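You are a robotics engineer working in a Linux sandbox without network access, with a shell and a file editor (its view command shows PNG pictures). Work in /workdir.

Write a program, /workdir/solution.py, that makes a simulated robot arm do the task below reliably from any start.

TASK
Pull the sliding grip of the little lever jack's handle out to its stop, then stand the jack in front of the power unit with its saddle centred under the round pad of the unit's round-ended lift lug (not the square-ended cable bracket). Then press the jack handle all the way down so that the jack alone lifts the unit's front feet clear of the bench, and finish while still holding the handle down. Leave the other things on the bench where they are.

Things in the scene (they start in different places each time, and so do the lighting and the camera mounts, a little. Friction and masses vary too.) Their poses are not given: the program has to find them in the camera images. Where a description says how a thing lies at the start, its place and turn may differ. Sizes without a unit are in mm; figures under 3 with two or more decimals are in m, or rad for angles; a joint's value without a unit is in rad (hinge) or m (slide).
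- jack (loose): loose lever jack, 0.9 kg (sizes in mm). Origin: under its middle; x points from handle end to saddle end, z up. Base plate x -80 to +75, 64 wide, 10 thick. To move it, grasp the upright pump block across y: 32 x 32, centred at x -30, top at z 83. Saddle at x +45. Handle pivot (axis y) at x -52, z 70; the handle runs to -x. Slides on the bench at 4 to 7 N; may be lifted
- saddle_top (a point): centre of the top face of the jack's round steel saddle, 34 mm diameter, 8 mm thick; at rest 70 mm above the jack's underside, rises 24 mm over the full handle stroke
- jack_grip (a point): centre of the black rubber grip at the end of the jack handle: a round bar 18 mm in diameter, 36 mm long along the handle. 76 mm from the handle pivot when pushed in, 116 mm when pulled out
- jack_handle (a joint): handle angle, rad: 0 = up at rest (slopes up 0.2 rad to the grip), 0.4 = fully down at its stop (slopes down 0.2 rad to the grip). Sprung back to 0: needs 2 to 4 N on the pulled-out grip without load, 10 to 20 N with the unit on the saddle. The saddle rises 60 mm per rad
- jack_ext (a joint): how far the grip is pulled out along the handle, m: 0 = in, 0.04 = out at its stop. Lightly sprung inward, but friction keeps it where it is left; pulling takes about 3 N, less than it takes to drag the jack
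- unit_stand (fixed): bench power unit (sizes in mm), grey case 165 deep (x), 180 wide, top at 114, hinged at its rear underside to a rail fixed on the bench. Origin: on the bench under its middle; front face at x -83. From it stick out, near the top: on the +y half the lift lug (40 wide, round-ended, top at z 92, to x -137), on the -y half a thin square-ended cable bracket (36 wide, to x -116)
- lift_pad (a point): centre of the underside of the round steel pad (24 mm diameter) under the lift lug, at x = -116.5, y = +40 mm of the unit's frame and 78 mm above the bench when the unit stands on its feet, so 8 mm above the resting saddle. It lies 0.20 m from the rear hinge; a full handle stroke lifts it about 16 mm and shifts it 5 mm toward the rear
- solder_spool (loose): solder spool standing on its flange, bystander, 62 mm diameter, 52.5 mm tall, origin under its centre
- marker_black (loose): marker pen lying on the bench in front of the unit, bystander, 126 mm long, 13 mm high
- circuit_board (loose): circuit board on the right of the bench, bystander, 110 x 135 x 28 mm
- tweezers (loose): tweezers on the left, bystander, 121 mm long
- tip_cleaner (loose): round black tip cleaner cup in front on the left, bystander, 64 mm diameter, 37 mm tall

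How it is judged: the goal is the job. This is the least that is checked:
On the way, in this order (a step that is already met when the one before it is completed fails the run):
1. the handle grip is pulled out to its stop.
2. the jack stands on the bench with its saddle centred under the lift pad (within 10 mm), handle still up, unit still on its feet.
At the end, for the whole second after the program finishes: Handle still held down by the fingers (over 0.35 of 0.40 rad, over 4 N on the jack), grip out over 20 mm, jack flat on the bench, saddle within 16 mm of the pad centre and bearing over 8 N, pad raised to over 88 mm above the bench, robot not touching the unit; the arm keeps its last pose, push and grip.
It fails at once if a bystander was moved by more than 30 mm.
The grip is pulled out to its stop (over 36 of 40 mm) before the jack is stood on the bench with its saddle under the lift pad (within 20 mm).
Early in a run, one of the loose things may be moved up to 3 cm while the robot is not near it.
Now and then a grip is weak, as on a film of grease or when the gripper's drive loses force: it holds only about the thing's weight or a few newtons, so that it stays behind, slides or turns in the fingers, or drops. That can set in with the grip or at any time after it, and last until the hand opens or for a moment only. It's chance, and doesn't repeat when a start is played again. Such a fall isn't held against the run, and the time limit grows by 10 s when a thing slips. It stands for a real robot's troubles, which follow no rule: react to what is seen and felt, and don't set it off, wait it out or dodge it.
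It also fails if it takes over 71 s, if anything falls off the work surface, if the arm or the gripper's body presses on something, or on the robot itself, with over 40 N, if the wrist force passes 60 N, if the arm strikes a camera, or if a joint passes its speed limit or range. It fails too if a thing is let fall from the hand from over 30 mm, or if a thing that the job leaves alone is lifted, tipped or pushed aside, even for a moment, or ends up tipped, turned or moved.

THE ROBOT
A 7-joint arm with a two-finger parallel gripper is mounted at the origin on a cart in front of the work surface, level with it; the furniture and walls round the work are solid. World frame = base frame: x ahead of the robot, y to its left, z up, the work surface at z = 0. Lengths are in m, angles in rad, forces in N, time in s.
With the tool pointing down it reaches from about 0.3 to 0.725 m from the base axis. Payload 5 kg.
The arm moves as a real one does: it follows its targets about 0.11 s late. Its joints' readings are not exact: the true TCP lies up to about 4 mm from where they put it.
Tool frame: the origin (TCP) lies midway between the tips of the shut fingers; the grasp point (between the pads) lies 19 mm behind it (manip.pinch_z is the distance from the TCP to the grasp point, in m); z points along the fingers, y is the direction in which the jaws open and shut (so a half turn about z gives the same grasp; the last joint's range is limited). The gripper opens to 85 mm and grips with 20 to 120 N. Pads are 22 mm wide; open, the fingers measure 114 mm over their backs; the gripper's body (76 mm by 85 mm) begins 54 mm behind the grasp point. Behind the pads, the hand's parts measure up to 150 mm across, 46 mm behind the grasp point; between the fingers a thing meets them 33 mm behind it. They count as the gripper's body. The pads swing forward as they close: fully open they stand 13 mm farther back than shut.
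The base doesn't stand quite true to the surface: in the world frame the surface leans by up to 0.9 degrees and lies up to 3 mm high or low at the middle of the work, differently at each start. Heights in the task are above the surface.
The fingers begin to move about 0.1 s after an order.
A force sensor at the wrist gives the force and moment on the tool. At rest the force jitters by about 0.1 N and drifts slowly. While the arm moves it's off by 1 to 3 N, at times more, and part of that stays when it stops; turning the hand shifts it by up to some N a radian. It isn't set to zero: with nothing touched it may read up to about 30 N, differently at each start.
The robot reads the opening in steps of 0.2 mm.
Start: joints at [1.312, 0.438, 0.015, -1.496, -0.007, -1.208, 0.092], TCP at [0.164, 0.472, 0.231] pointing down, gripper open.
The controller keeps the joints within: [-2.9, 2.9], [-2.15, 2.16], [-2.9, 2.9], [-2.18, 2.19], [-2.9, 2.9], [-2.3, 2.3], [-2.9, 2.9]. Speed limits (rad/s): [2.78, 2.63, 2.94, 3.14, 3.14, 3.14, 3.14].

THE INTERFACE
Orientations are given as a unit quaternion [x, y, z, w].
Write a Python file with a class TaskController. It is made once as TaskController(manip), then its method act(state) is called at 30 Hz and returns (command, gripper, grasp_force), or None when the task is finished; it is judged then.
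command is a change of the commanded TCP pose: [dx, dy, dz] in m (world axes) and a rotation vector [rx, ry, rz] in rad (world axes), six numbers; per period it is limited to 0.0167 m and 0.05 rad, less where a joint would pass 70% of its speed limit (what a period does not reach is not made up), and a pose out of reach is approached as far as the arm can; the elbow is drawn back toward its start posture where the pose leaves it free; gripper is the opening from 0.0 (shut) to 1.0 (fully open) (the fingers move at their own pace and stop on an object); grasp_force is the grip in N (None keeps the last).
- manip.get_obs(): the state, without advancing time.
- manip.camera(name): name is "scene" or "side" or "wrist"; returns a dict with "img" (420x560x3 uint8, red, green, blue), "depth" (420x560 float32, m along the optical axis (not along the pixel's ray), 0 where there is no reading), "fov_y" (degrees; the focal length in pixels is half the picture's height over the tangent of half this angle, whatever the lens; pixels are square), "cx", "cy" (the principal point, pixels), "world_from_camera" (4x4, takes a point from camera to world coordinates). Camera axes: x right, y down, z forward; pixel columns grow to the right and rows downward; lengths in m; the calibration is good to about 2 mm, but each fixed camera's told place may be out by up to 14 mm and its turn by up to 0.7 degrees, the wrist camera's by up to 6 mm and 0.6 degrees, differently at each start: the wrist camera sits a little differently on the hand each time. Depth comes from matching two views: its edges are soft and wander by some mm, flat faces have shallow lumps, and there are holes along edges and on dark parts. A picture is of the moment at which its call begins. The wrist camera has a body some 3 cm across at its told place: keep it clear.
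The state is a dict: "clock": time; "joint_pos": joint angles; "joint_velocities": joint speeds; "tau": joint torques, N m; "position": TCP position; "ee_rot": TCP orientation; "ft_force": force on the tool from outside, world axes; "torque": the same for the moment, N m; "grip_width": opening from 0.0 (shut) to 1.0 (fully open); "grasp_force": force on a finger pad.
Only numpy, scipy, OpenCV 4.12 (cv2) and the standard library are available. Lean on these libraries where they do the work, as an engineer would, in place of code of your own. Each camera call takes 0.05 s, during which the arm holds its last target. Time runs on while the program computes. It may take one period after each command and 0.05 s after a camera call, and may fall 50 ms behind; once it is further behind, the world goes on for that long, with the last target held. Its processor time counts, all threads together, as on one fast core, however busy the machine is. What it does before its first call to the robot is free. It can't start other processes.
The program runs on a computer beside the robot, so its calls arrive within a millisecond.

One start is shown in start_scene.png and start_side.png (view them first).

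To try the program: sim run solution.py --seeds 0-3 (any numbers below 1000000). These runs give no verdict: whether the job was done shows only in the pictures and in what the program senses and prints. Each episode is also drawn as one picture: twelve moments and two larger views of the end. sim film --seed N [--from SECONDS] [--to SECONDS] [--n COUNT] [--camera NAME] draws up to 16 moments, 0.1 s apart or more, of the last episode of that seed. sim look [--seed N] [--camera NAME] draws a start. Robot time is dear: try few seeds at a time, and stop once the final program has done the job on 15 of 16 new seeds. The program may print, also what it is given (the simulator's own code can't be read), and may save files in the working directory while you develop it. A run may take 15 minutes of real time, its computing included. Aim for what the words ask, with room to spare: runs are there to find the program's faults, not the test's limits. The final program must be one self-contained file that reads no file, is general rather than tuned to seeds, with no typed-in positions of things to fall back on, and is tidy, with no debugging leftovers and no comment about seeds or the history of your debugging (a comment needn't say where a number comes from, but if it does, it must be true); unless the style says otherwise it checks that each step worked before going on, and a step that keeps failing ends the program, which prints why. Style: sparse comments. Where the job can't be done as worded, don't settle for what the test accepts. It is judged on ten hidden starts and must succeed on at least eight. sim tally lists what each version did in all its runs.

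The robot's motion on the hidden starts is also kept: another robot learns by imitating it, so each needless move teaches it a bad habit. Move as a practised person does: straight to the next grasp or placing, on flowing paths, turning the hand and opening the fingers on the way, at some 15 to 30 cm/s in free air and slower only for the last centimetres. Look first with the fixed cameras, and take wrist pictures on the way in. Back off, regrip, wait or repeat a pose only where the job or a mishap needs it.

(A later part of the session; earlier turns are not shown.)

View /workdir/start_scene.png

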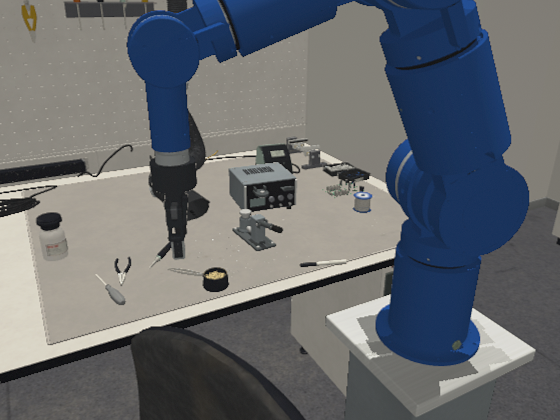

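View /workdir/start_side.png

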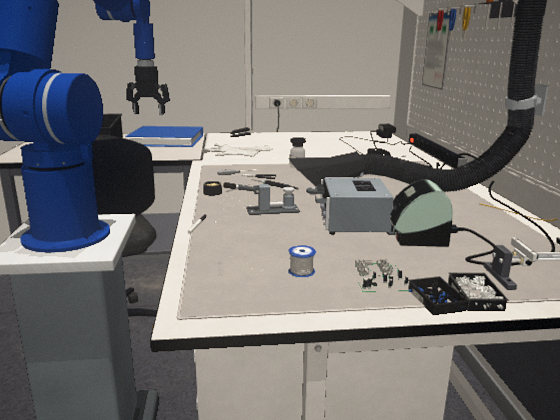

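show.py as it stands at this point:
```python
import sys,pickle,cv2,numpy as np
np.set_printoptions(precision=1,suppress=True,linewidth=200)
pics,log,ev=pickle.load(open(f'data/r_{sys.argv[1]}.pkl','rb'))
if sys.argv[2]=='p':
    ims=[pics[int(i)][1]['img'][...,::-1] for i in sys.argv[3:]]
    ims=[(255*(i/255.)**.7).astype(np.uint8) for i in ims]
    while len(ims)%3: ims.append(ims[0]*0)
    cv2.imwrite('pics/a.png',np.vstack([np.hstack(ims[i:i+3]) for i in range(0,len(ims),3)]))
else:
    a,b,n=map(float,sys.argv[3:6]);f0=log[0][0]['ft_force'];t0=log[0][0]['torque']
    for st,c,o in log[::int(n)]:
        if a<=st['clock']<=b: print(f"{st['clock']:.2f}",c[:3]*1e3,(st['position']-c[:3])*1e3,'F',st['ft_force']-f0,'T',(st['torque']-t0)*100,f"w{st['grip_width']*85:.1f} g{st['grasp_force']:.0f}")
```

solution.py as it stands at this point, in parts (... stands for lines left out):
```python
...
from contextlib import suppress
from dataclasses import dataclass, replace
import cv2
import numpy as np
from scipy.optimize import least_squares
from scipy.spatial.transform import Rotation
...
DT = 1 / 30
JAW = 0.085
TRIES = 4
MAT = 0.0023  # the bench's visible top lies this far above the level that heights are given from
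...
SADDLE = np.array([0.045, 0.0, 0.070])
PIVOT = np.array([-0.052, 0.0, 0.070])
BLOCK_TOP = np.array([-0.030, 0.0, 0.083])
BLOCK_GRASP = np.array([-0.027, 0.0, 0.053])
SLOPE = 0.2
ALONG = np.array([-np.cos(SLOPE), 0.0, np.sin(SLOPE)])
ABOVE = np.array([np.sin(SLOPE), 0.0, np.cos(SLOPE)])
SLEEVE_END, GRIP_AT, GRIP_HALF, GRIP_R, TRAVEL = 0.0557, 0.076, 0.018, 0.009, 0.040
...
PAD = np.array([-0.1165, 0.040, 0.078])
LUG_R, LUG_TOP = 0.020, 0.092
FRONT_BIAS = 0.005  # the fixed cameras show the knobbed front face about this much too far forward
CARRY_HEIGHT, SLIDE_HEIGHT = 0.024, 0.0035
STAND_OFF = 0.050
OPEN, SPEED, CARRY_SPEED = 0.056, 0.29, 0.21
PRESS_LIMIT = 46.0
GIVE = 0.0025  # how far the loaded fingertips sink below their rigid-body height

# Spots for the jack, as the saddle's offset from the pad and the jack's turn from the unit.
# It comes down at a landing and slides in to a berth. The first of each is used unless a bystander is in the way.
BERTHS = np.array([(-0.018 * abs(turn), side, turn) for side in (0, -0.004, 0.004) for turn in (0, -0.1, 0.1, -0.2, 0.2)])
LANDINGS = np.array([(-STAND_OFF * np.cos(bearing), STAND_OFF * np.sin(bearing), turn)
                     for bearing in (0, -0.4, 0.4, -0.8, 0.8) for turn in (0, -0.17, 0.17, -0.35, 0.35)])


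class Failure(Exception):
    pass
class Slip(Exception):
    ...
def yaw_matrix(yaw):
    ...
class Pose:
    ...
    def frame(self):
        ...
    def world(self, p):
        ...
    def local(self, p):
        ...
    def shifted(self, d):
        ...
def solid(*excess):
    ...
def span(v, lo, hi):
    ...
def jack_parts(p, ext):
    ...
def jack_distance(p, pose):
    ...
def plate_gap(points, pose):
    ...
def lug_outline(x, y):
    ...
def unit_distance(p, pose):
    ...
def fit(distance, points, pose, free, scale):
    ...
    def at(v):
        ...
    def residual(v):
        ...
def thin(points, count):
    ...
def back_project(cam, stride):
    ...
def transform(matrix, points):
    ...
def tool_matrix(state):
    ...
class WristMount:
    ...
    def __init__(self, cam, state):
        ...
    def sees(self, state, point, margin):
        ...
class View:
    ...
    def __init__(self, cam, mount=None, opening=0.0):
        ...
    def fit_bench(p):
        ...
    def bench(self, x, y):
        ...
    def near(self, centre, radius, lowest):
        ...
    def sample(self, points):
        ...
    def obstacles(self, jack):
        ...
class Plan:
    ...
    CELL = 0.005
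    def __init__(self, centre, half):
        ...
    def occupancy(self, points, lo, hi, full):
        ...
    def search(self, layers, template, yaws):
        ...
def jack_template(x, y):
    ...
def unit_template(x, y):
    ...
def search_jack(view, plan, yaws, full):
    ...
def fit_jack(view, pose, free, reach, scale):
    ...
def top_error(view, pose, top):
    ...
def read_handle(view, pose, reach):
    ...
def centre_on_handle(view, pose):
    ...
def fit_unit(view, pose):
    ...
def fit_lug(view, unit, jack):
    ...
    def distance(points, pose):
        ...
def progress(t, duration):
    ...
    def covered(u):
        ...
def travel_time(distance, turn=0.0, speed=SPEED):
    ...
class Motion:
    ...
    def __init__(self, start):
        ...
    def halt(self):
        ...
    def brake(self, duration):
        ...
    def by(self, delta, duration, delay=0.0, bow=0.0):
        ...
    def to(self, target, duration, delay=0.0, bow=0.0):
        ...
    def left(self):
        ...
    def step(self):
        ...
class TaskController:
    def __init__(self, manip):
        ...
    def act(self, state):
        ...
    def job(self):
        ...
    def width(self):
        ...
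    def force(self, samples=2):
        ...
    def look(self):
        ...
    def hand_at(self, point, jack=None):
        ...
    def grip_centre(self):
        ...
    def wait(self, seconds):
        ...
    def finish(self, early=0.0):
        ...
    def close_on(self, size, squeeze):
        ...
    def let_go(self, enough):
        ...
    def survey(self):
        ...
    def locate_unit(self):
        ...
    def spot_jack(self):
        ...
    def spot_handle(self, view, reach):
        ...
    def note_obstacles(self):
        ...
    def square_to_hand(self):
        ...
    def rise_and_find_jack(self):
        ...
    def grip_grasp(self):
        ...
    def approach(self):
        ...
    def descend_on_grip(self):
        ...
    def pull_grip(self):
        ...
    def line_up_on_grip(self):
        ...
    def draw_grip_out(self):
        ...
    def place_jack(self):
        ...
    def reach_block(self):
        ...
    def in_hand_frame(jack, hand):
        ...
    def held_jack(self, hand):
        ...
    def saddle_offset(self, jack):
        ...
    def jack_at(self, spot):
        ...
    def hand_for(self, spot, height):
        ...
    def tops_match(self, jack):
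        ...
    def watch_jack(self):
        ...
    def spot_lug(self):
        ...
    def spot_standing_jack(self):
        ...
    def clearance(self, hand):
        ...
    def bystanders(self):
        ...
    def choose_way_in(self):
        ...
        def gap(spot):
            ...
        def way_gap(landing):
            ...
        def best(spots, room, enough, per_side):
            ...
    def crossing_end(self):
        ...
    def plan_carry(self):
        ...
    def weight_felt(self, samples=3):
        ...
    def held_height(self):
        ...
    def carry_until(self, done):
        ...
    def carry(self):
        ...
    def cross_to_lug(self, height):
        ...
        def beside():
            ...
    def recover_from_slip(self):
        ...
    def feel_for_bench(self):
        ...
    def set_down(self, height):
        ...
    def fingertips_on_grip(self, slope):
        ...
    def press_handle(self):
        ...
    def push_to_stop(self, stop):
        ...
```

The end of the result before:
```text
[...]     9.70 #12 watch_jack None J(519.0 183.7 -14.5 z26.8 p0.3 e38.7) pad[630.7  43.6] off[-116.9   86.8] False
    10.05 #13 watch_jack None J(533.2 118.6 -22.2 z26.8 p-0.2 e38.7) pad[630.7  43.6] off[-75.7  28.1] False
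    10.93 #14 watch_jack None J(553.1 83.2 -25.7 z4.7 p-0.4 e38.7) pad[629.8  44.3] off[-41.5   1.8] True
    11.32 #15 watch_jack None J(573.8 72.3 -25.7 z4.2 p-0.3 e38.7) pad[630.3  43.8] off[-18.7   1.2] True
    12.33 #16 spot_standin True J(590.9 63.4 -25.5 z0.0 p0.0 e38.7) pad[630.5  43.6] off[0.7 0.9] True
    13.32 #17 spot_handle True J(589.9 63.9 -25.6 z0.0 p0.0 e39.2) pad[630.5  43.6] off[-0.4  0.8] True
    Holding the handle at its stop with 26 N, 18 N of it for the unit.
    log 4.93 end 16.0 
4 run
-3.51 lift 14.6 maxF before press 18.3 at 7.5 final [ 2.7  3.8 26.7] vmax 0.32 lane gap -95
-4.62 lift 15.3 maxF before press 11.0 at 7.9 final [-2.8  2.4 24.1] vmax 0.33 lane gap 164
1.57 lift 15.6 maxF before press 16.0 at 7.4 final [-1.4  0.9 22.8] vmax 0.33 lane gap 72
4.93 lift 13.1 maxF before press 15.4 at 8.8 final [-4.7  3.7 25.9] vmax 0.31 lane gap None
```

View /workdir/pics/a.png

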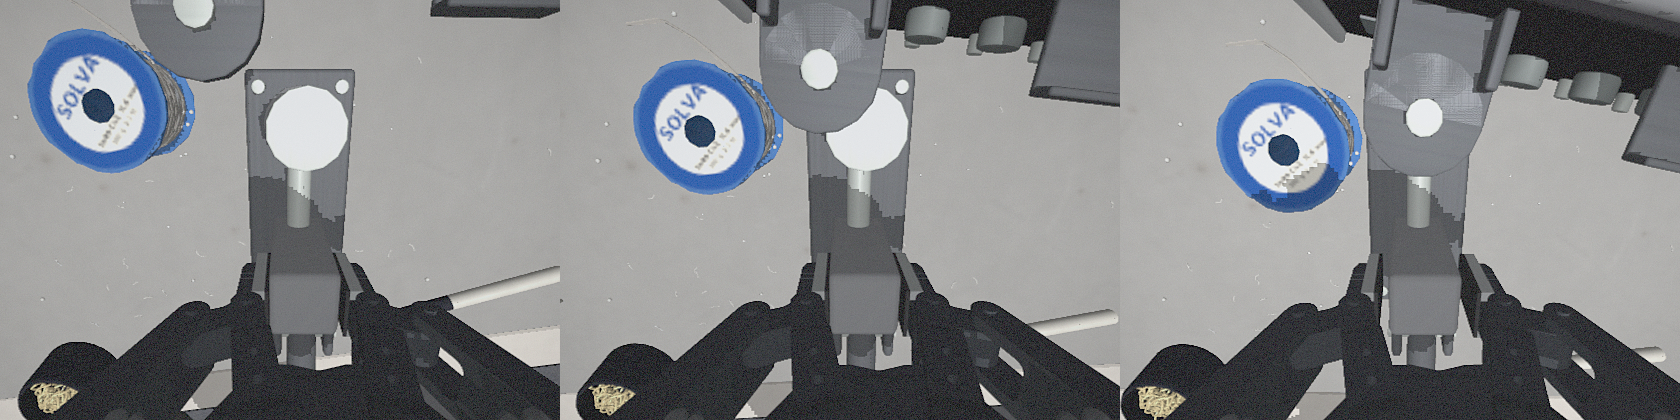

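```bash
cd /workdir; python3 show.py 4.93 l 4.3 5.6 1; sim film --seed 15 --from 4.2 --to 5.3 --n 12 --camera wrist
```

View /workdir/pics/part_7_15.png

```text
4.30 [366.4 240.8  70.9] [-0.1  0.5 -0.1] F [ 0.  -1.1  0.4] T [ -8.4 -18.  -15.3] w68.2 g0
4.33 [366.4 240.8  70.9] [-0.3  0.2 -0.4] F [ 0.3 -0.9  0.2] T [ -8.6 -17.1 -15.4] w63.5 g0
4.37 [366.4 240.8  70.9] [-0.4  0.1 -0.6] F [ 0.2 -0.5  1.2] T [ 13.4 -20.8 -13.9] w58.9 g1
4.40 [366.4 240.8  70.9] [-0.4  0.2 -0.9] F [0.3 0.9 1.9] T [ 33.1 -23.2 -13.2] w54.0 g1
4.43 [366.4 240.8  70.9] [-0.4  0.3 -1.1] F [0.4 1.3 2. ] T [ 38.3 -25.9 -12.4] w48.8 g1
4.47 [366.4 240.8  70.9] [-0.5  0.2 -1.3] F [0.5 1.5 2. ] T [ 37.  -25.6 -13.3] w43.7 g1
4.50 [366.4 240.8  70.9] [-0.6  0.2 -1.5] F [0.6 1.3 1.5] T [ 34.9 -25.  -12.6] w38.6 g1
4.53 [366.4 240.8  70.9] [-0.7  0.1 -1.6] F [0.3 1.5 1.6] T [ 35.9 -24.1 -12. ] w33.4 g1
4.57 [366.4 240.8  70.9] [-0.7  0.1 -1.5] F [0.2 1.5 1.7] T [ 37.3 -20.1 -12.3] w28.1 g1
4.60 [366.4 240.8  70.9] [-0.7  0.  -1.3] F [-0.   1.4  2. ] T [ 37.8 -15.4 -11.9] w22.7 g1
4.63 [366.4 240.8  70.9] [-0.6  0.  -1. ] F [-1.3  0.8  2.2] T [31.7  3.8 -0.8] w17.6 g18
4.67 [366.4 240.8  70.9] [-0.5  0.  -0.7] F [-0.1  1.3 -0.9] T [ 42.2 -11.9   6.9] w16.5 g39
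4.70 [366.3 240.9  70.9] [-0.3 -0.1 -0.5] F [ 1.   0.1 -3.4] T [ 19.4 -31.6   6.6] w16.5 g39
4.73 [365.9 241.   71. ] [ 0.1 -0.2 -0.3] F [ 2.2  0.2 -4.1] T [ 16.6 -48.2   6.3] w16.5 g39
4.77 [365.2 241.2  71.1] [ 0.8 -0.5 -0.2] F [ 1.5 -0.2 -3.9] T [ 13.1 -39.3   6.2] w16.5 g39
4.80 [364.2 241.5  71.3] [ 2.  -0.6 -0.3] F [ 0.   0.3 -3.1] T [16.4 -6.8  5.8] w16.5 g39
4.83 [362.8 241.9  71.6] [ 3.4 -1.  -0.5] F [ 2.2 -0.4 -4.3] T [  7.  -45.8   5.6] w16.5 g39
4.87 [361.  242.5  72. ] [ 5.1 -1.4 -0.8] F [ 2.3 -0.3 -4.3] T [  8.3 -48.1   6.3] w16.5 g39
4.90 [358.8 243.1  72.5] [ 6.8 -2.1 -1.2] F [ 2.4 -0.1 -4.1] T [ 14.1 -48.5   8.5] w16.5 g39
4.93 [356.3 243.9  73. ] [ 8.7 -3.1 -1.6] F [ 3.   0.1 -4.4] T [ 17.  -50.6  11.4] w16.5 g40
4.97 [353.6 244.7  73.6] [10.4 -4.2 -1.9] F [ 3.  -0.1 -4.2] T [ 19.2 -52.4  14.8] w16.5 g40
5.00 [350.8 245.6  74.2] [11.8 -5.1 -2.2] F [ 3.1  0.1 -3.9] T [ 18.  -54.5  17.2] w16.5 g40
5.03 [348.  246.4  74.8] [12.5 -5.7 -2.4] F [ 3.3 -0.3 -3.8] T [ 16.9 -56.1  17.2] w16.5 g40
5.07 [345.4 247.2  75.3] [12.6 -5.7 -2.4] F [ 3.  -0.9 -3.8] T [  9.4 -55.4  14.8] w16.5 g40
5.10 [342.9 248.   75.9] [12.1 -5.3 -2.4] F [ 2.5 -0.9 -3.6] T [  7.5 -55.3  11.4] w16.5 g40
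5.13 [340.8 248.6  76.3] [11.  -4.6 -2.1] F [ 2.4 -0.8 -4. ] T [  3.5 -54.6   6.5] w16.5 g39
5.17 [339.  249.2  76.7] [ 9.5 -3.5 -1.8] F [ 3.1 -1.  -3.8] T [  0.8 -54.   -0.4] w16.3 g39
5.20 [337.7 249.6  77. ] [ 7.7 -2.3 -1.4] F [ 2.7 -0.8 -4. ] T [ -2.6 -53.7  -5.1] w16.3 g39
5.23 [336.7 249.9  77.2] [ 5.7 -1.1 -0.9] F [ 2.2 -1.  -3.8] T [ -5.7 -51.7 -10.1] w16.3 g38
5.27 [336.1 250.1  77.3] [ 3.9  0.  -0.3] F [ 2.4 -1.3 -4. ] T [ -9.4 -49.8 -14.5] w16.3 g38
5.30 [335.8 250.2  77.4] [2.3 1.  0.2] F [10.3 -2.3 -6.5] T [ -30.3 -167.2  -17.5] w16.3 g38
5.33 [335.7 250.2  77.4] [1.  1.7 0.6] F [ 3.  -0.8 -4.3] T [ -9.6 -61.6 -20. ] w16.3 g38
5.37 [335.7 250.2  77.4] [0.1 2.1 0.9] F [ 2.7 -1.2 -3.8] T [-11.  -57.3 -20.3] w16.3 g38
5.40 [335.7 250.2  77.4] [-0.4  2.2  1.1] F [ 3.  -1.3 -4.1] T [-13.1 -62.3 -19.5] w16.3 g38
5.43 [335.7 250.2  77.4] [-0.5  1.9  1.1] F [ 2.4 -1.2 -3.7] T [ -6.3 -50.1 -17. ] w16.3 g39
5.47 [335.7 250.2  77.4] [-0.5  1.7  1.1] F [ 1.6 -0.7 -3.5] T [ -0.9 -36.8 -15.3] w16.3 g39
5.50 [335.7 250.2  77.4] [-0.6  1.5  1.1] F [ 0.7 -0.5 -3.2] T [  3.9 -20.9 -14.9] w16.3 g39
5.53 [335.7 250.2  77.4] [-0.6  1.4  1. ] F [-0.3 -0.3 -2.8] T [  7.3  -3.6 -13.1] w16.3 g39
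picture: /workdir/pics/part_7_15.png
```

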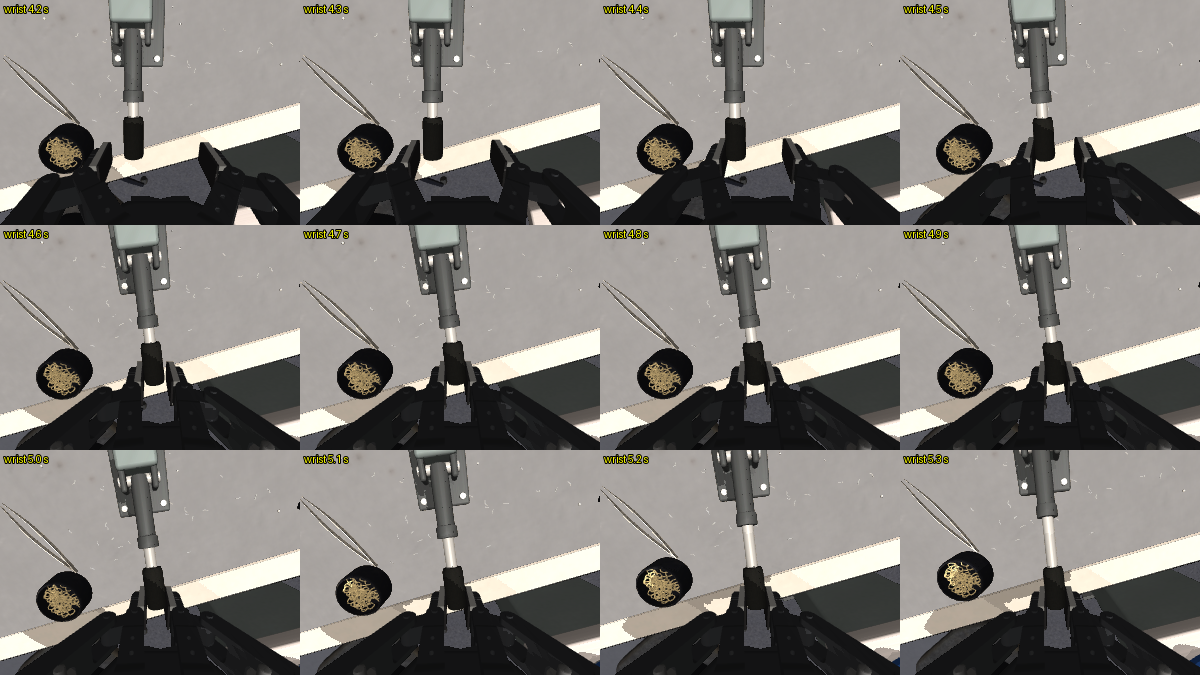

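```bash
cd /workdir; sed -i 's/(-0.018 \* abs(turn), side, turn) for side in (0, -0.004, 0.004)/(-0.015 * abs(turn), side, turn) for side in (0, -0.003, 0.003)/' solution.py; sed -n '1,50p;365,900p' solution.py; awk 'length>125' solution.py | wc -l
```

```text
"""Pull out the lever jack's grip, stand the jack under the lift pad and press its handle down."""
from contextlib import suppress
from dataclasses import dataclass, replace

import cv2
import numpy as np
from scipy.optimize import least_squares
from scipy.spatial.transform import Rotation

cv2.setNumThreads(1)

DT = 1 / 30
JAW = 0.085
TRIES = 4
MAT = 0.0023  # the bench's visible top lies this far above the level that heights are given from

# Jack frame
SADDLE = np.array([0.045, 0.0, 0.070])
PIVOT = np.array([-0.052, 0.0, 0.070])
BLOCK_TOP = np.array([-0.030, 0.0, 0.083])
BLOCK_GRASP = np.array([-0.027, 0.0, 0.053])
SLOPE = 0.2
ALONG = np.array([-np.cos(SLOPE), 0.0, np.sin(SLOPE)])
ABOVE = np.array([np.sin(SLOPE), 0.0, np.cos(SLOPE)])
SLEEVE_END, GRIP_AT, GRIP_HALF, GRIP_R, TRAVEL = 0.0557, 0.076, 0.018, 0.009, 0.040

# Unit frame
PAD = np.array([-0.1165, 0.040, 0.078])
LUG_R, LUG_TOP = 0.020, 0.092
FRONT_BIAS = 0.005  # the fixed cameras show the knobbed front face about this much too far forward

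CARRY_HEIGHT, SLIDE_HEIGHT = 0.024, 0.0035
STAND_OFF = 0.050
OPEN, SPEED, CARRY_SPEED = 0.056, 0.29, 0.21
PRESS_LIMIT = 46.0
GIVE = 0.0025  # how far the loaded fingertips sink below their rigid-body height

# Spots for the jack, as the saddle's offset from the pad and the jack's turn from the unit.
# It comes down at a landing and slides in to a berth. The first of each is used unless a bystander is in the way.
BERTHS = np.array([(-0.015 * abs(turn), side, turn) for side in (0, -0.003, 0.003) for turn in (0, -0.1, 0.1, -0.2, 0.2)])
LANDINGS = np.array([(-STAND_OFF * np.cos(bearing), STAND_OFF * np.sin(bearing), turn)
                     for bearing in (0, -0.4, 0.4, -0.8, 0.8) for turn in (0, -0.17, 0.17, -0.35, 0.35)])


class Failure(Exception):
    pass


class Slip(Exception):
    pass
def fit_lug(view, unit, jack):
    """Shift the unit's pose so that the lug's round end matches its outline in a wrist picture."""
    local = unit.local(view.grid)
    mask = view.valid & (span(local[..., 2], LUG_TOP - 0.007, LUG_TOP + 0.012) < 0)
    mask &= np.hypot(local[..., 0] - PAD[0] + 0.005, local[..., 1] - PAD[1]) < 0.045
    if jack.z > 0.008:
        mask &= np.linalg.norm(view.grid[..., :2] - jack.world(SADDLE)[:2], axis=-1) > 0.021
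    mask = cv2.morphologyEx(mask.astype(np.uint8), cv2.MORPH_CLOSE, np.ones((3, 3)))
    mask = cv2.morphologyEx(mask, cv2.MORPH_OPEN, np.ones((3, 3)))
    contours = cv2.findContours(mask, cv2.RETR_EXTERNAL, cv2.CHAIN_APPROX_NONE)[0]
    if not contours:
        return None
    pixels = max(contours, key=cv2.contourArea)[:, 0] * view.stride
    pixels = pixels[pixels[:, 1] > 2 * view.stride]
    rays = np.c_[(pixels - [view.cam["cx"], view.cam["cy"]]) / view.focal, np.ones(len(pixels))] @ view.pose[:3, :3].T
    eye = view.pose[:3, 3]
    level = view.bench(*unit.world(PAD)[:2]) + LUG_TOP
    edge = eye + rays * ((level - eye[2]) / rays[:, 2:])
    edge = edge[unit.local(edge)[:, 0] < PAD[0] + 0.014]
    if len(edge) < 35:
        return None

    def distance(points, pose):
        return lug_outline(*pose.local(points).T[:2]) + 0.0005

    unit = fit(distance, edge, fit(distance, edge, unit, ("x", "y"), 0.005), ("x", "y"), 0.001)
    return unit if np.mean(np.abs(distance(edge, unit)) < 0.002) > 0.7 else None


# ---- Motion ----

def progress(t, duration):
    """Share of a move done at time t: smooth ramps of at most 0.6 s with a steady speed between them."""
    t = np.clip(t, 0, duration)
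    ramp = min(duration / 2, 0.6)

    def covered(u):
        inside = np.minimum(u, ramp)
        return (inside - ramp / np.pi * np.sin(np.pi * inside / ramp)) / 2 + u - inside

    early = covered(np.minimum(t, duration - t)) / (duration - ramp)
    return np.where(t < duration / 2, early, 1 - early)


def travel_time(distance, turn=0.0, speed=SPEED):
    cruise = distance / speed
    return max(0.45 + 1.2 * np.sqrt(distance), cruise + min(cruise, 0.6), 0.4 + abs(turn))


class Motion:
    """The commanded (x, y, z, yaw), as a sum of smooth moves that may overlap."""

    def __init__(self, start):
        self.now, self.velocity = np.array(start), np.zeros(4)
        self.time = 0.0
        self.halt()

    def halt(self):
        self.base, self.goal, self.moves, self.end = self.now.copy(), self.now.copy(), [], self.time

    def brake(self, duration):
        self.halt()
        self.base -= self.velocity * duration / 2
        self.goal = self.base.copy()
        self.by(self.velocity * duration, 2 * duration, delay=-duration)

    def by(self, delta, duration, delay=0.0, bow=0.0):
        delta = np.pad(np.asarray(delta, float), (0, 4 - len(delta)))
        self.moves.append((self.time + delay, duration, delta, bow))
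        self.goal = self.goal + delta
        self.end = max(self.end, self.time + delay + duration)

    def to(self, target, duration, delay=0.0, bow=0.0):
        self.by(target - self.goal[:len(target)], duration, delay, bow)

    @property
    def left(self):
        return self.end - self.time

    def step(self):
        self.time += DT
        wanted = self.base.copy()
        for start, duration, delta, bow in self.moves:
            s = progress(self.time - start, duration)
            wanted += s * delta + 4 * s * (1 - s) * bow
        change = wanted - self.now
        change /= max(1, np.linalg.norm(change[:3]) / 0.016, abs(change[3]) / 0.048)
        self.now, self.velocity = self.now + change, change / DT
        return np.r_[change[:3], 0, 0, change[3]]


class TaskController:
    def __init__(self, manip):
        self.manip = manip
        self.steps = self.job()
        self.opening, self.squeeze = JAW, 40.0
        self.motion = None
        self.forces = []
        self.jack = self.unit = self.hold = None
        self.lug_seen = self.hold_known = False
        self.obstacles = np.empty((0, 3))
        self.berth = BERTHS[0]

    def act(self, state):
        self.state = state
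        self.forces = self.forces[-5:] + [np.array(state["ft_force"])]
        tool = tool_matrix(state)
        self.tcp = np.r_[tool[:3, 3], np.arctan2(tool[1, 0], tool[0, 0])]
        if self.motion is None:
            self.motion = Motion(self.tcp)
        try:
            next(self.steps)
        except StopIteration:
            return None
        except Failure as why:
            print(f"Giving up: {why}.")
            return None
        return self.motion.step(), self.opening / JAW, self.squeeze

    def job(self):
        self.survey()
        yield from self.approach()
        yield from self.pull_grip()
        for _ in range(TRIES):
            yield from self.place_jack()
            if (yield from self.press_handle()):
                return
            yield from self.rise_and_find_jack()
            if self.jack.ext < TRAVEL - 0.008:
                yield from self.descend_on_grip()
                yield from self.pull_grip()
        raise Failure("pressing the handle does not lift the unit")

    # -- Sensing and small actions --

    @property
    def width(self):
        return self.state["grip_width"] * JAW

    def force(self, samples=2):
        return np.mean(self.forces[-samples:], axis=0)

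    def look(self):
        self.view = View(self.manip.camera("wrist"), self.mount, self.width)
        return self.view

    def hand_at(self, point, jack=None):
        """The hand's pose with its TCP at a point of the jack."""
        jack = jack or self.jack
        p = jack.world(point)
        return np.r_[p[:2], p[2] + self.view.bench(*p[:2]), jack.yaw]

    def grip_centre(self):
        return PIVOT + (GRIP_AT + self.jack.ext) * ALONG

    def wait(self, seconds):
        for _ in range(round(seconds / DT)):
            yield

    def finish(self, early=0.0):
        while self.motion.left > early:
            yield

    def close_on(self, size, squeeze):
        """True once the fingers squeeze something of this size."""
        self.opening, self.squeeze = 0.0, squeeze
        for _ in range(27):
            yield
            if self.width < size + 0.002 and self.state["grasp_force"] > 0.5 * squeeze:
                return self.width > size - 0.005
        return False

    def let_go(self, enough):
        self.opening = OPEN
        for _ in range(60):
            yield
            if self.width > enough:
                return
        raise Failure("the fingers do not open")

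    # -- Finding things --

    def survey(self):
        views = [View(self.manip.camera(name)) for name in ("scene", "side")]
        plan = Plan((0.6, 0.0), 0.55)
        score, jack, view = max(((*search_jack(v, plan, np.radians(np.arange(-72, 73, 6)), 1.0), v) for v in views),
                                key=lambda found: found[0])
        if score < 50:
            raise Failure("the fixed cameras do not show the jack")
        self.jack = fit_jack(view, jack, ("x", "y", "yaw"), 0.02, 0.002)[0]
        points = np.concatenate([v.points for v in views])
        layers = [plan.occupancy(points, 0.107, 0.121, 0.5), plan.occupancy(points, -0.01, 0.05, 1.0)]
        score, unit = plan.search(layers, unit_template, np.radians(np.arange(-48, 49, 8)))
        self.unit_sightings = {name: fit_unit(v, unit) for name, v in zip(("scene", "side"), views)}
        if score < 250 or not any(self.unit_sightings.values()):
            raise Failure("the fixed cameras do not show the power unit")
        self.view = view
        self.mount = WristMount(self.manip.camera("wrist"), self.state)

    def locate_unit(self):
        """Each fixed camera's offset is taken out by comparing its view of the jack with the wrist camera's."""
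        poses, weights = [], []
        for name, unit in self.unit_sightings.items():
            if unit:
                seen, counts = fit_jack(View(self.manip.camera(name)), self.jack, ("x", "y"), 0.025, 0.002)
                offset = np.array([self.jack.x - seen.x, self.jack.y - seen.y])
                matched = counts[0] > 25 and counts[1] > 12 and np.linalg.norm(offset) < 0.035
                poses.append([*(unit.world(PAD)[:2] + matched * offset), unit.yaw])
                weights.append(1.0 if matched else 0.2)
                yield
        x, y, yaw = np.average(poses, axis=0, weights=weights)
        self.unit = Pose(x, y, yaw).shifted(yaw_matrix(yaw) @ ([FRONT_BIAS, 0, 0] - PAD))

    def spot_jack(self):
        """Find the standing jack anew in a wrist picture that shows its block and handle."""
        view = self.look()
        yaws = self.jack.yaw + np.radians(np.arange(-24, 25, 6))
        jack = replace(search_jack(view, Plan(self.jack.world([-0.03, 0, 0]), 0.2), yaws, 2.0)[1], ext=self.jack.ext)
        jack, counts = fit_jack(view, jack, ("x", "y", "yaw"), 0.015, 0.001)
        if counts[0] < 40 or counts[2] < 20:
            return False
        handle = read_handle(view, jack, 0.008)
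        self.jack = replace(jack, ext=handle.ext) if handle else jack
        self.note_obstacles()
        return True

    def spot_handle(self, view, reach):
        """Update the jack's place along its axis, and its extension, from a wrist picture taken over the grip."""
        handle = read_handle(view, self.jack, reach)
        handle = handle and read_handle(view, handle, 0.008)
        self.jack = handle or self.jack
        return handle is not None

    def note_obstacles(self):
        self.obstacles = np.r_[self.obstacles, self.view.obstacles(self.jack)]

    def square_to_hand(self):
        """Fingers shut on the jack have centred it and turned it to the hand's heading."""
        hand = Pose(*self.tcp[[0, 1, 3]], ext=self.jack.ext)
        self.jack = hand.shifted(yaw_matrix(hand.yaw)[:, 0] * hand.local(self.jack.world([0, 0, 0]))[0])

    def rise_and_find_jack(self):
        self.opening = OPEN
        for height in (0.16, 0.24):
            self.motion.by([0, 0, height - self.motion.goal[2]], 0.9)
            self.motion.to(self.hand_at([-0.09, 0, 0])[:2], 0.7, delay=0.4)
            yield from self.finish()
            if self.spot_jack():
                return
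        raise Failure("the wrist camera does not show the jack")

    # -- Pulling the grip out --

    def grip_grasp(self):
        return self.hand_at(self.grip_centre() + [-0.001, 0, -0.014])

    def approach(self):
        motion = self.motion
        over = self.grip_grasp()
        over[2] = 0.21
        chord = over[:2] - motion.now[:2]
        middle = motion.now[:2] + chord / 2
        # The path bows outward where a straight one would pass too near the arm's base.
        bow = middle * max(0.0, 0.40 / np.linalg.norm(middle) - 1)
        # The jack may still be shifted in the first seconds, so a near one is approached gently, fingers wide.
        distance = np.linalg.norm(chord)
        speed = np.clip(distance / 2.4, 0.15, SPEED)
        motion.to(over, travel_time(distance, over[3] - motion.now[3], speed), bow=np.r_[bow, 0, 0])
        yield from self.finish(0.75)
        while motion.left > 0.2 and not self.mount.sees(self.state, self.jack.world(BLOCK_TOP), 0.035):
            yield
        if not self.spot_jack():
            yield from self.finish()
            yield from self.rise_and_find_jack()
        yield from self.descend_on_grip()

    def descend_on_grip(self):
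        motion = self.motion
        for _ in range(TRIES):
            target = self.grip_grasp()
            sideways = (target - motion.goal) * [1, 1, 0, 1]
            motion.by(sideways, 0.45 + 6 * np.linalg.norm(sideways[:2]))
            motion.to(target, 1.35, delay=max(0.0, motion.left - 0.5))
            while motion.left > 0 and self.tcp[2] > target[2] + 0.105:
                yield
            if not self.spot_jack():
                motion.brake(0.2)
                yield from self.rise_and_find_jack()
                continue
            shift = np.linalg.norm((self.grip_grasp() - target)[:2])
            if shift > 0.012:
                # The jack has been moved: get over it before the fingers come down beside the grip.
                motion.brake(0.25)
                motion.by((self.grip_grasp() - motion.goal) * [1, 1, 0, 1], 0.55)
                motion.to(self.grip_grasp(), 0.8, delay=0.15)
            else:
                motion.to(self.grip_grasp(), 0.4)
            yield from self.finish(0.1)
            return
        raise Failure("the wrist camera keeps losing the jack")

    def pull_grip(self):
        for _ in range(TRIES + 1):
            seen = False
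            if (yield from self.line_up_on_grip()):
                if (yield from self.close_on(2 * GRIP_R, 40.0)):
                    yield from self.draw_grip_out()
                seen = self.spot_handle(self.look(), 0.036)
            self.opening = OPEN
            if not seen:
                yield from self.let_go(0.028)
                yield from self.rise_and_find_jack()
            if self.jack.ext > TRAVEL - 0.003:
                if self.unit is None:
                    yield
                    yield from self.locate_unit()
                yield from self.let_go(0.028)
                return
            print(f"The grip is out only {self.jack.ext * 1000:.0f} mm; taking it again.")
            if seen:
                yield from self.let_go(0.028)
                self.motion.to(self.grip_grasp(), 0.6)
                yield from self.finish(0.1)
            else:
                yield from self.descend_on_grip()
        raise Failure("the grip does not come out to its stop")

    def line_up_on_grip(self):
        """A last look before closing, since the jack may have been moved; False unless the grip is between the fingers."""
        jack = centre_on_handle(self.look(), self.jack)
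        if jack is None:
            return False
        self.jack = jack
        self.spot_handle(self.view, 0.036)
        shift = yaw_matrix(-jack.yaw) @ (self.grip_grasp() - self.motion.goal)[:3]
        if abs(shift[1]) > self.width / 2 - 0.010:
            return False
        if np.linalg.norm(shift) > 0.006:
            self.motion.to(self.grip_grasp(), 0.6)
            yield from self.finish(0.05)
        return True

    def draw_grip_out(self):
        motion = self.motion
        stroke = max(TRAVEL - self.jack.ext, 0) + 0.003
        motion.by(yaw_matrix(self.jack.yaw) @ (stroke * ALONG), 0.4 + 10 * stroke)
        while motion.left > -0.13:
            yield
            if self.width < 2 * GRIP_R - 0.003:
                motion.brake(0.1)
                yield from self.finish(-0.13)
        self.square_to_hand()

    # -- Moving the jack --

    def place_jack(self):
        for _ in range(TRIES + 1):
            if not (yield from self.reach_block()):
                yield from self.rise_and_find_jack()
                continue
            self.empty_force = self.force(4)
            # Squeezing swings the pads down onto the stiff bench, so grip lightly at first and ease the hand up.
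            self.motion.by([0, 0, 0.002], 0.3, delay=0.1)
            if (yield from self.close_on(0.032, 32.0)):
                self.square_to_hand()
                self.hold = replace(self.in_hand_frame(self.jack, self.tcp), z=self.view.bench(*self.tcp[:2]) - self.tcp[2])
                try:
                    yield from self.carry()
                    yield from self.set_down(-0.0005)
                except Slip as why:
                    print(f"The jack {why}; taking it again.")
                    yield from self.recover_from_slip()
                self.jack = self.held_jack(self.tcp)
            yield from self.let_go(0.036)
            if not self.spot_standing_jack():
                yield from self.rise_and_find_jack()
            elif self.lug_seen and np.linalg.norm(self.saddle_offset(self.jack)) < max(0.005, np.hypot(*self.berth[:2]) + 0.002):
                self.square_to_hand()
                return
        raise Failure("the jack could not be stood under the lift pad")

    def reach_block(self):
        """Bring the open fingers beside the pump block; False if it is not there."""
        motion = self.motion
        for _ in range(2):
            delta = self.hand_at(BLOCK_GRASP) - motion.goal
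            duration = travel_time(np.linalg.norm(delta[:3]), delta[3])
            motion.by(delta * [1, 1, 0, 1], duration)
            motion.by(delta * [0, 0, 1, 0], duration, delay=0.4 * (delta[2] < -0.06))
            yield from self.finish(0.1)
            if not self.spot_standing_jack():
                return False
            if np.linalg.norm((self.hand_at(BLOCK_GRASP) - motion.goal)[:2]) < 0.006:
                return True
        return False

    @staticmethod
    def in_hand_frame(jack, hand):
        x, y, _ = Pose(hand[0], hand[1], hand[3]).local(jack.world([0, 0, 0]))
        return replace(jack, x=x, y=y, yaw=jack.yaw - hand[3])

    def held_jack(self, hand):
        """Where the jack is, if it is still held as it was, with the hand at this pose."""
        x, y, _ = Pose(hand[0], hand[1], hand[3]).world([self.hold.x, self.hold.y, 0])
        return replace(self.hold, x=x, y=y, yaw=hand[3] + self.hold.yaw, z=hand[2] + self.hold.z - self.view.bench(x, y))

    def saddle_offset(self, jack):
        return (self.unit.local(jack.world(SADDLE)) - PAD)[:2]

    def jack_at(self, spot):
        """The jack's pose with its saddle offset from the pad, and itself turned from the unit, as spot says."""
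        yaw = self.unit.yaw + spot[2]
        x, y, _ = self.unit.world(PAD + [spot[0], spot[1], 0]) - yaw_matrix(yaw) @ SADDLE
        return Pose(x, y, yaw)

    def hand_for(self, spot, height):
        jack = self.jack_at(spot)
        yaw = jack.yaw - self.hold.yaw
        xy = (jack.world(SADDLE) - yaw_matrix(yaw) @ self.hold.world(SADDLE))[:2]
        return np.r_[xy, self.view.bench(*xy) + height - self.hold.z, yaw]

    def tops_match(self, jack):
        """Whether the block's top, and the saddle's unless the lug hides it, are seen where this pose has them."""
        tops = [BLOCK_TOP] + [SADDLE] * bool(np.linalg.norm(self.saddle_offset(jack)) > 0.042)
        return all(abs(top_error(self.view, jack, top)) < 0.003 for top in tops)

    def watch_jack(self):
        """Look at the held jack and the lug, and check that the jack has not moved in the fingers."""
        view = self.look()
        expected = self.held_jack(view.tcp)
        sunk = np.nan_to_num(top_error(view, expected, BLOCK_TOP))
        self.jack = jack = fit_jack(view, replace(expected, z=expected.z + sunk), ("x", "y", "z", "pitch"), 0.02, 0.001)[0]
        if not self.tops_match(jack):
            self.hold_known = False
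            raise Slip("is askew in the fingers")
        self.hold = replace(self.in_hand_frame(jack, view.tcp), z=self.hold.z + jack.z - expected.z)
        self.hold_known = True
        self.spot_lug()
        moved = jack.world([SADDLE, BLOCK_TOP]) - expected.world([SADDLE, BLOCK_TOP])
        if abs(jack.pitch) > 0.035 or np.abs(moved[:, 2]).max() > 0.004 or np.abs(moved[1, :2]).max() > 0.007:
            raise Slip("has moved in the fingers")
        self.note_obstacles()

    def spot_lug(self):
        if np.linalg.norm(self.saddle_offset(self.jack)) < 0.13:
            unit = fit_lug(self.view, self.unit, self.jack)
            if unit:
                self.unit, self.lug_seen = unit, True

    def spot_standing_jack(self):
        """Update the standing jack's pose from a wrist picture taken over its block."""
        in_full_view = np.linalg.norm(self.saddle_offset(self.jack)) > 0.042
        free = ("x", "y", "yaw") if in_full_view else ("x", "y")
        jack = fit_jack(self.look(), replace(self.jack, z=0.0, pitch=0.0), free, 0.03, 0.001)[0]
        if not self.tops_match(jack):
            return False
        self.jack = jack
        self.spot_lug()
        return True

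    def clearance(self, hand):
        jack = self.held_jack(hand)
        outline = [[x, y, 0.01] for x in (-0.08, -0.04, 0, 0.04, 0.075) for y in (-0.032, 0.032)]
        rim = [SADDLE + 0.017 * np.array([np.cos(a), np.sin(a), 0]) for a in np.linspace(-1.6, 1.6, 7)]
        points = replace(jack, z=CARRY_HEIGHT).world(outline + rim)
        return unit_distance(points, self.unit).min()

    def bystanders(self):
        """The obstacle points that are not on the unit or its knobs."""
        x, y, _ = self.unit.local(self.obstacles).T
        return self.obstacles[(x < PAD[0]) | (np.abs(y) > 0.12)]

    def choose_way_in(self):
        """Choose the berth; returns the landing, and whether bystanders lie close to it."""
        points = self.bystanders()
        points = thin(points[np.linalg.norm(points - self.unit.world(PAD), axis=1) < 0.26], 500)

        def gap(spot):
            return plate_gap(points, self.jack_at(spot))

        def way_gap(landing):
            return min(gap(self.berth + share * (landing - self.berth)) for share in (1, 0.7, 0.4))

        def best(spots, room, enough, per_side):
            if room(spots[0]) > enough:
                return spots[0]
            return max(spots, key=lambda s: min(room(s), enough) - per_side * abs(s[1]) - 0.01 * abs(s[2]))

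        self.berth = best(BERTHS, gap, 0.008, 0.4)
        landing = best(LANDINGS, way_gap, 0.015, 0.08)
        return landing, gap(landing) < 0.04

    def crossing_end(self):
        return -STAND_OFF - (0.004 if self.lug_seen else 0.008), *self.choose_way_in()[0][1:]

    def plan_carry(self):
        """Lift, back away from the unit as far as is needed, and cross to the front of the lug; returns the height."""
        motion = self.motion
        start = motion.goal + [0, 0, CARRY_HEIGHT, 0]
        whole = self.hand_for(self.crossing_end(), CARRY_HEIGHT) - start
        axis = np.r_[yaw_matrix(self.unit.yaw)[:, 0], 0]
        back = min(0.0, whole @ axis) * axis
        across = whole - back
        across_time = travel_time(np.linalg.norm(across[:3]), across[3], CARRY_SPEED)
        back_time = travel_time(np.linalg.norm(back), speed=CARRY_SPEED)
        wanted = min(0.02, self.clearance(start) - 0.002, self.clearance(start + whole) - 0.002)
        for duration, delay in [(across_time, 0.0)] + [(back_time, delay) for delay in np.linspace(0, back_time, 5)]:
            path = [start + progress(t, duration) * back + progress(t - delay, across_time) * across
                    for t in np.linspace(0, max(duration, delay + across_time), 16)]
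            if min(map(self.clearance, path)) > wanted:
                break
        tall = self.bystanders()
        tall = tall[tall[:, 2] > CARRY_HEIGHT - 0.004]
        in_the_way = min(plate_gap(tall, self.held_jack(hand)) for hand in path) < 0.005
        height, lift_time = (0.07, 0.8) if in_the_way else (CARRY_HEIGHT, 0.5)
        motion.by([0, 0, height], lift_time)
        motion.by(back, duration, delay=lift_time - 0.2)
        motion.by(across, across_time, delay=lift_time - 0.2 + delay)
        return height

    def weight_felt(self, samples=3):
        return self.empty_force[2] - self.force(samples)[2]

    def held_height(self):
        return self.held_jack(self.tcp).world([BLOCK_TOP[0], 0, 0])[2]

    def carry_until(self, done):
        """Keep moving while feeling for a lost or snagged jack, and ease it up if it rubs on the bench."""
        while not done():
            self.aloft = self.aloft + 1 if self.held_height() > 0.002 else 0
            if self.aloft > 3 and self.weight_felt(2) < 3.5:
                raise Slip("no longer hangs from the fingers")
            if self.weight_felt() > 20 or np.linalg.norm((self.force() - self.empty_force)[:2]) > 20:
                raise Slip("has caught on something")
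            if self.weight_felt(1) < 0:
                self.motion.by([0, 0, 0.0003], DT)
2
```

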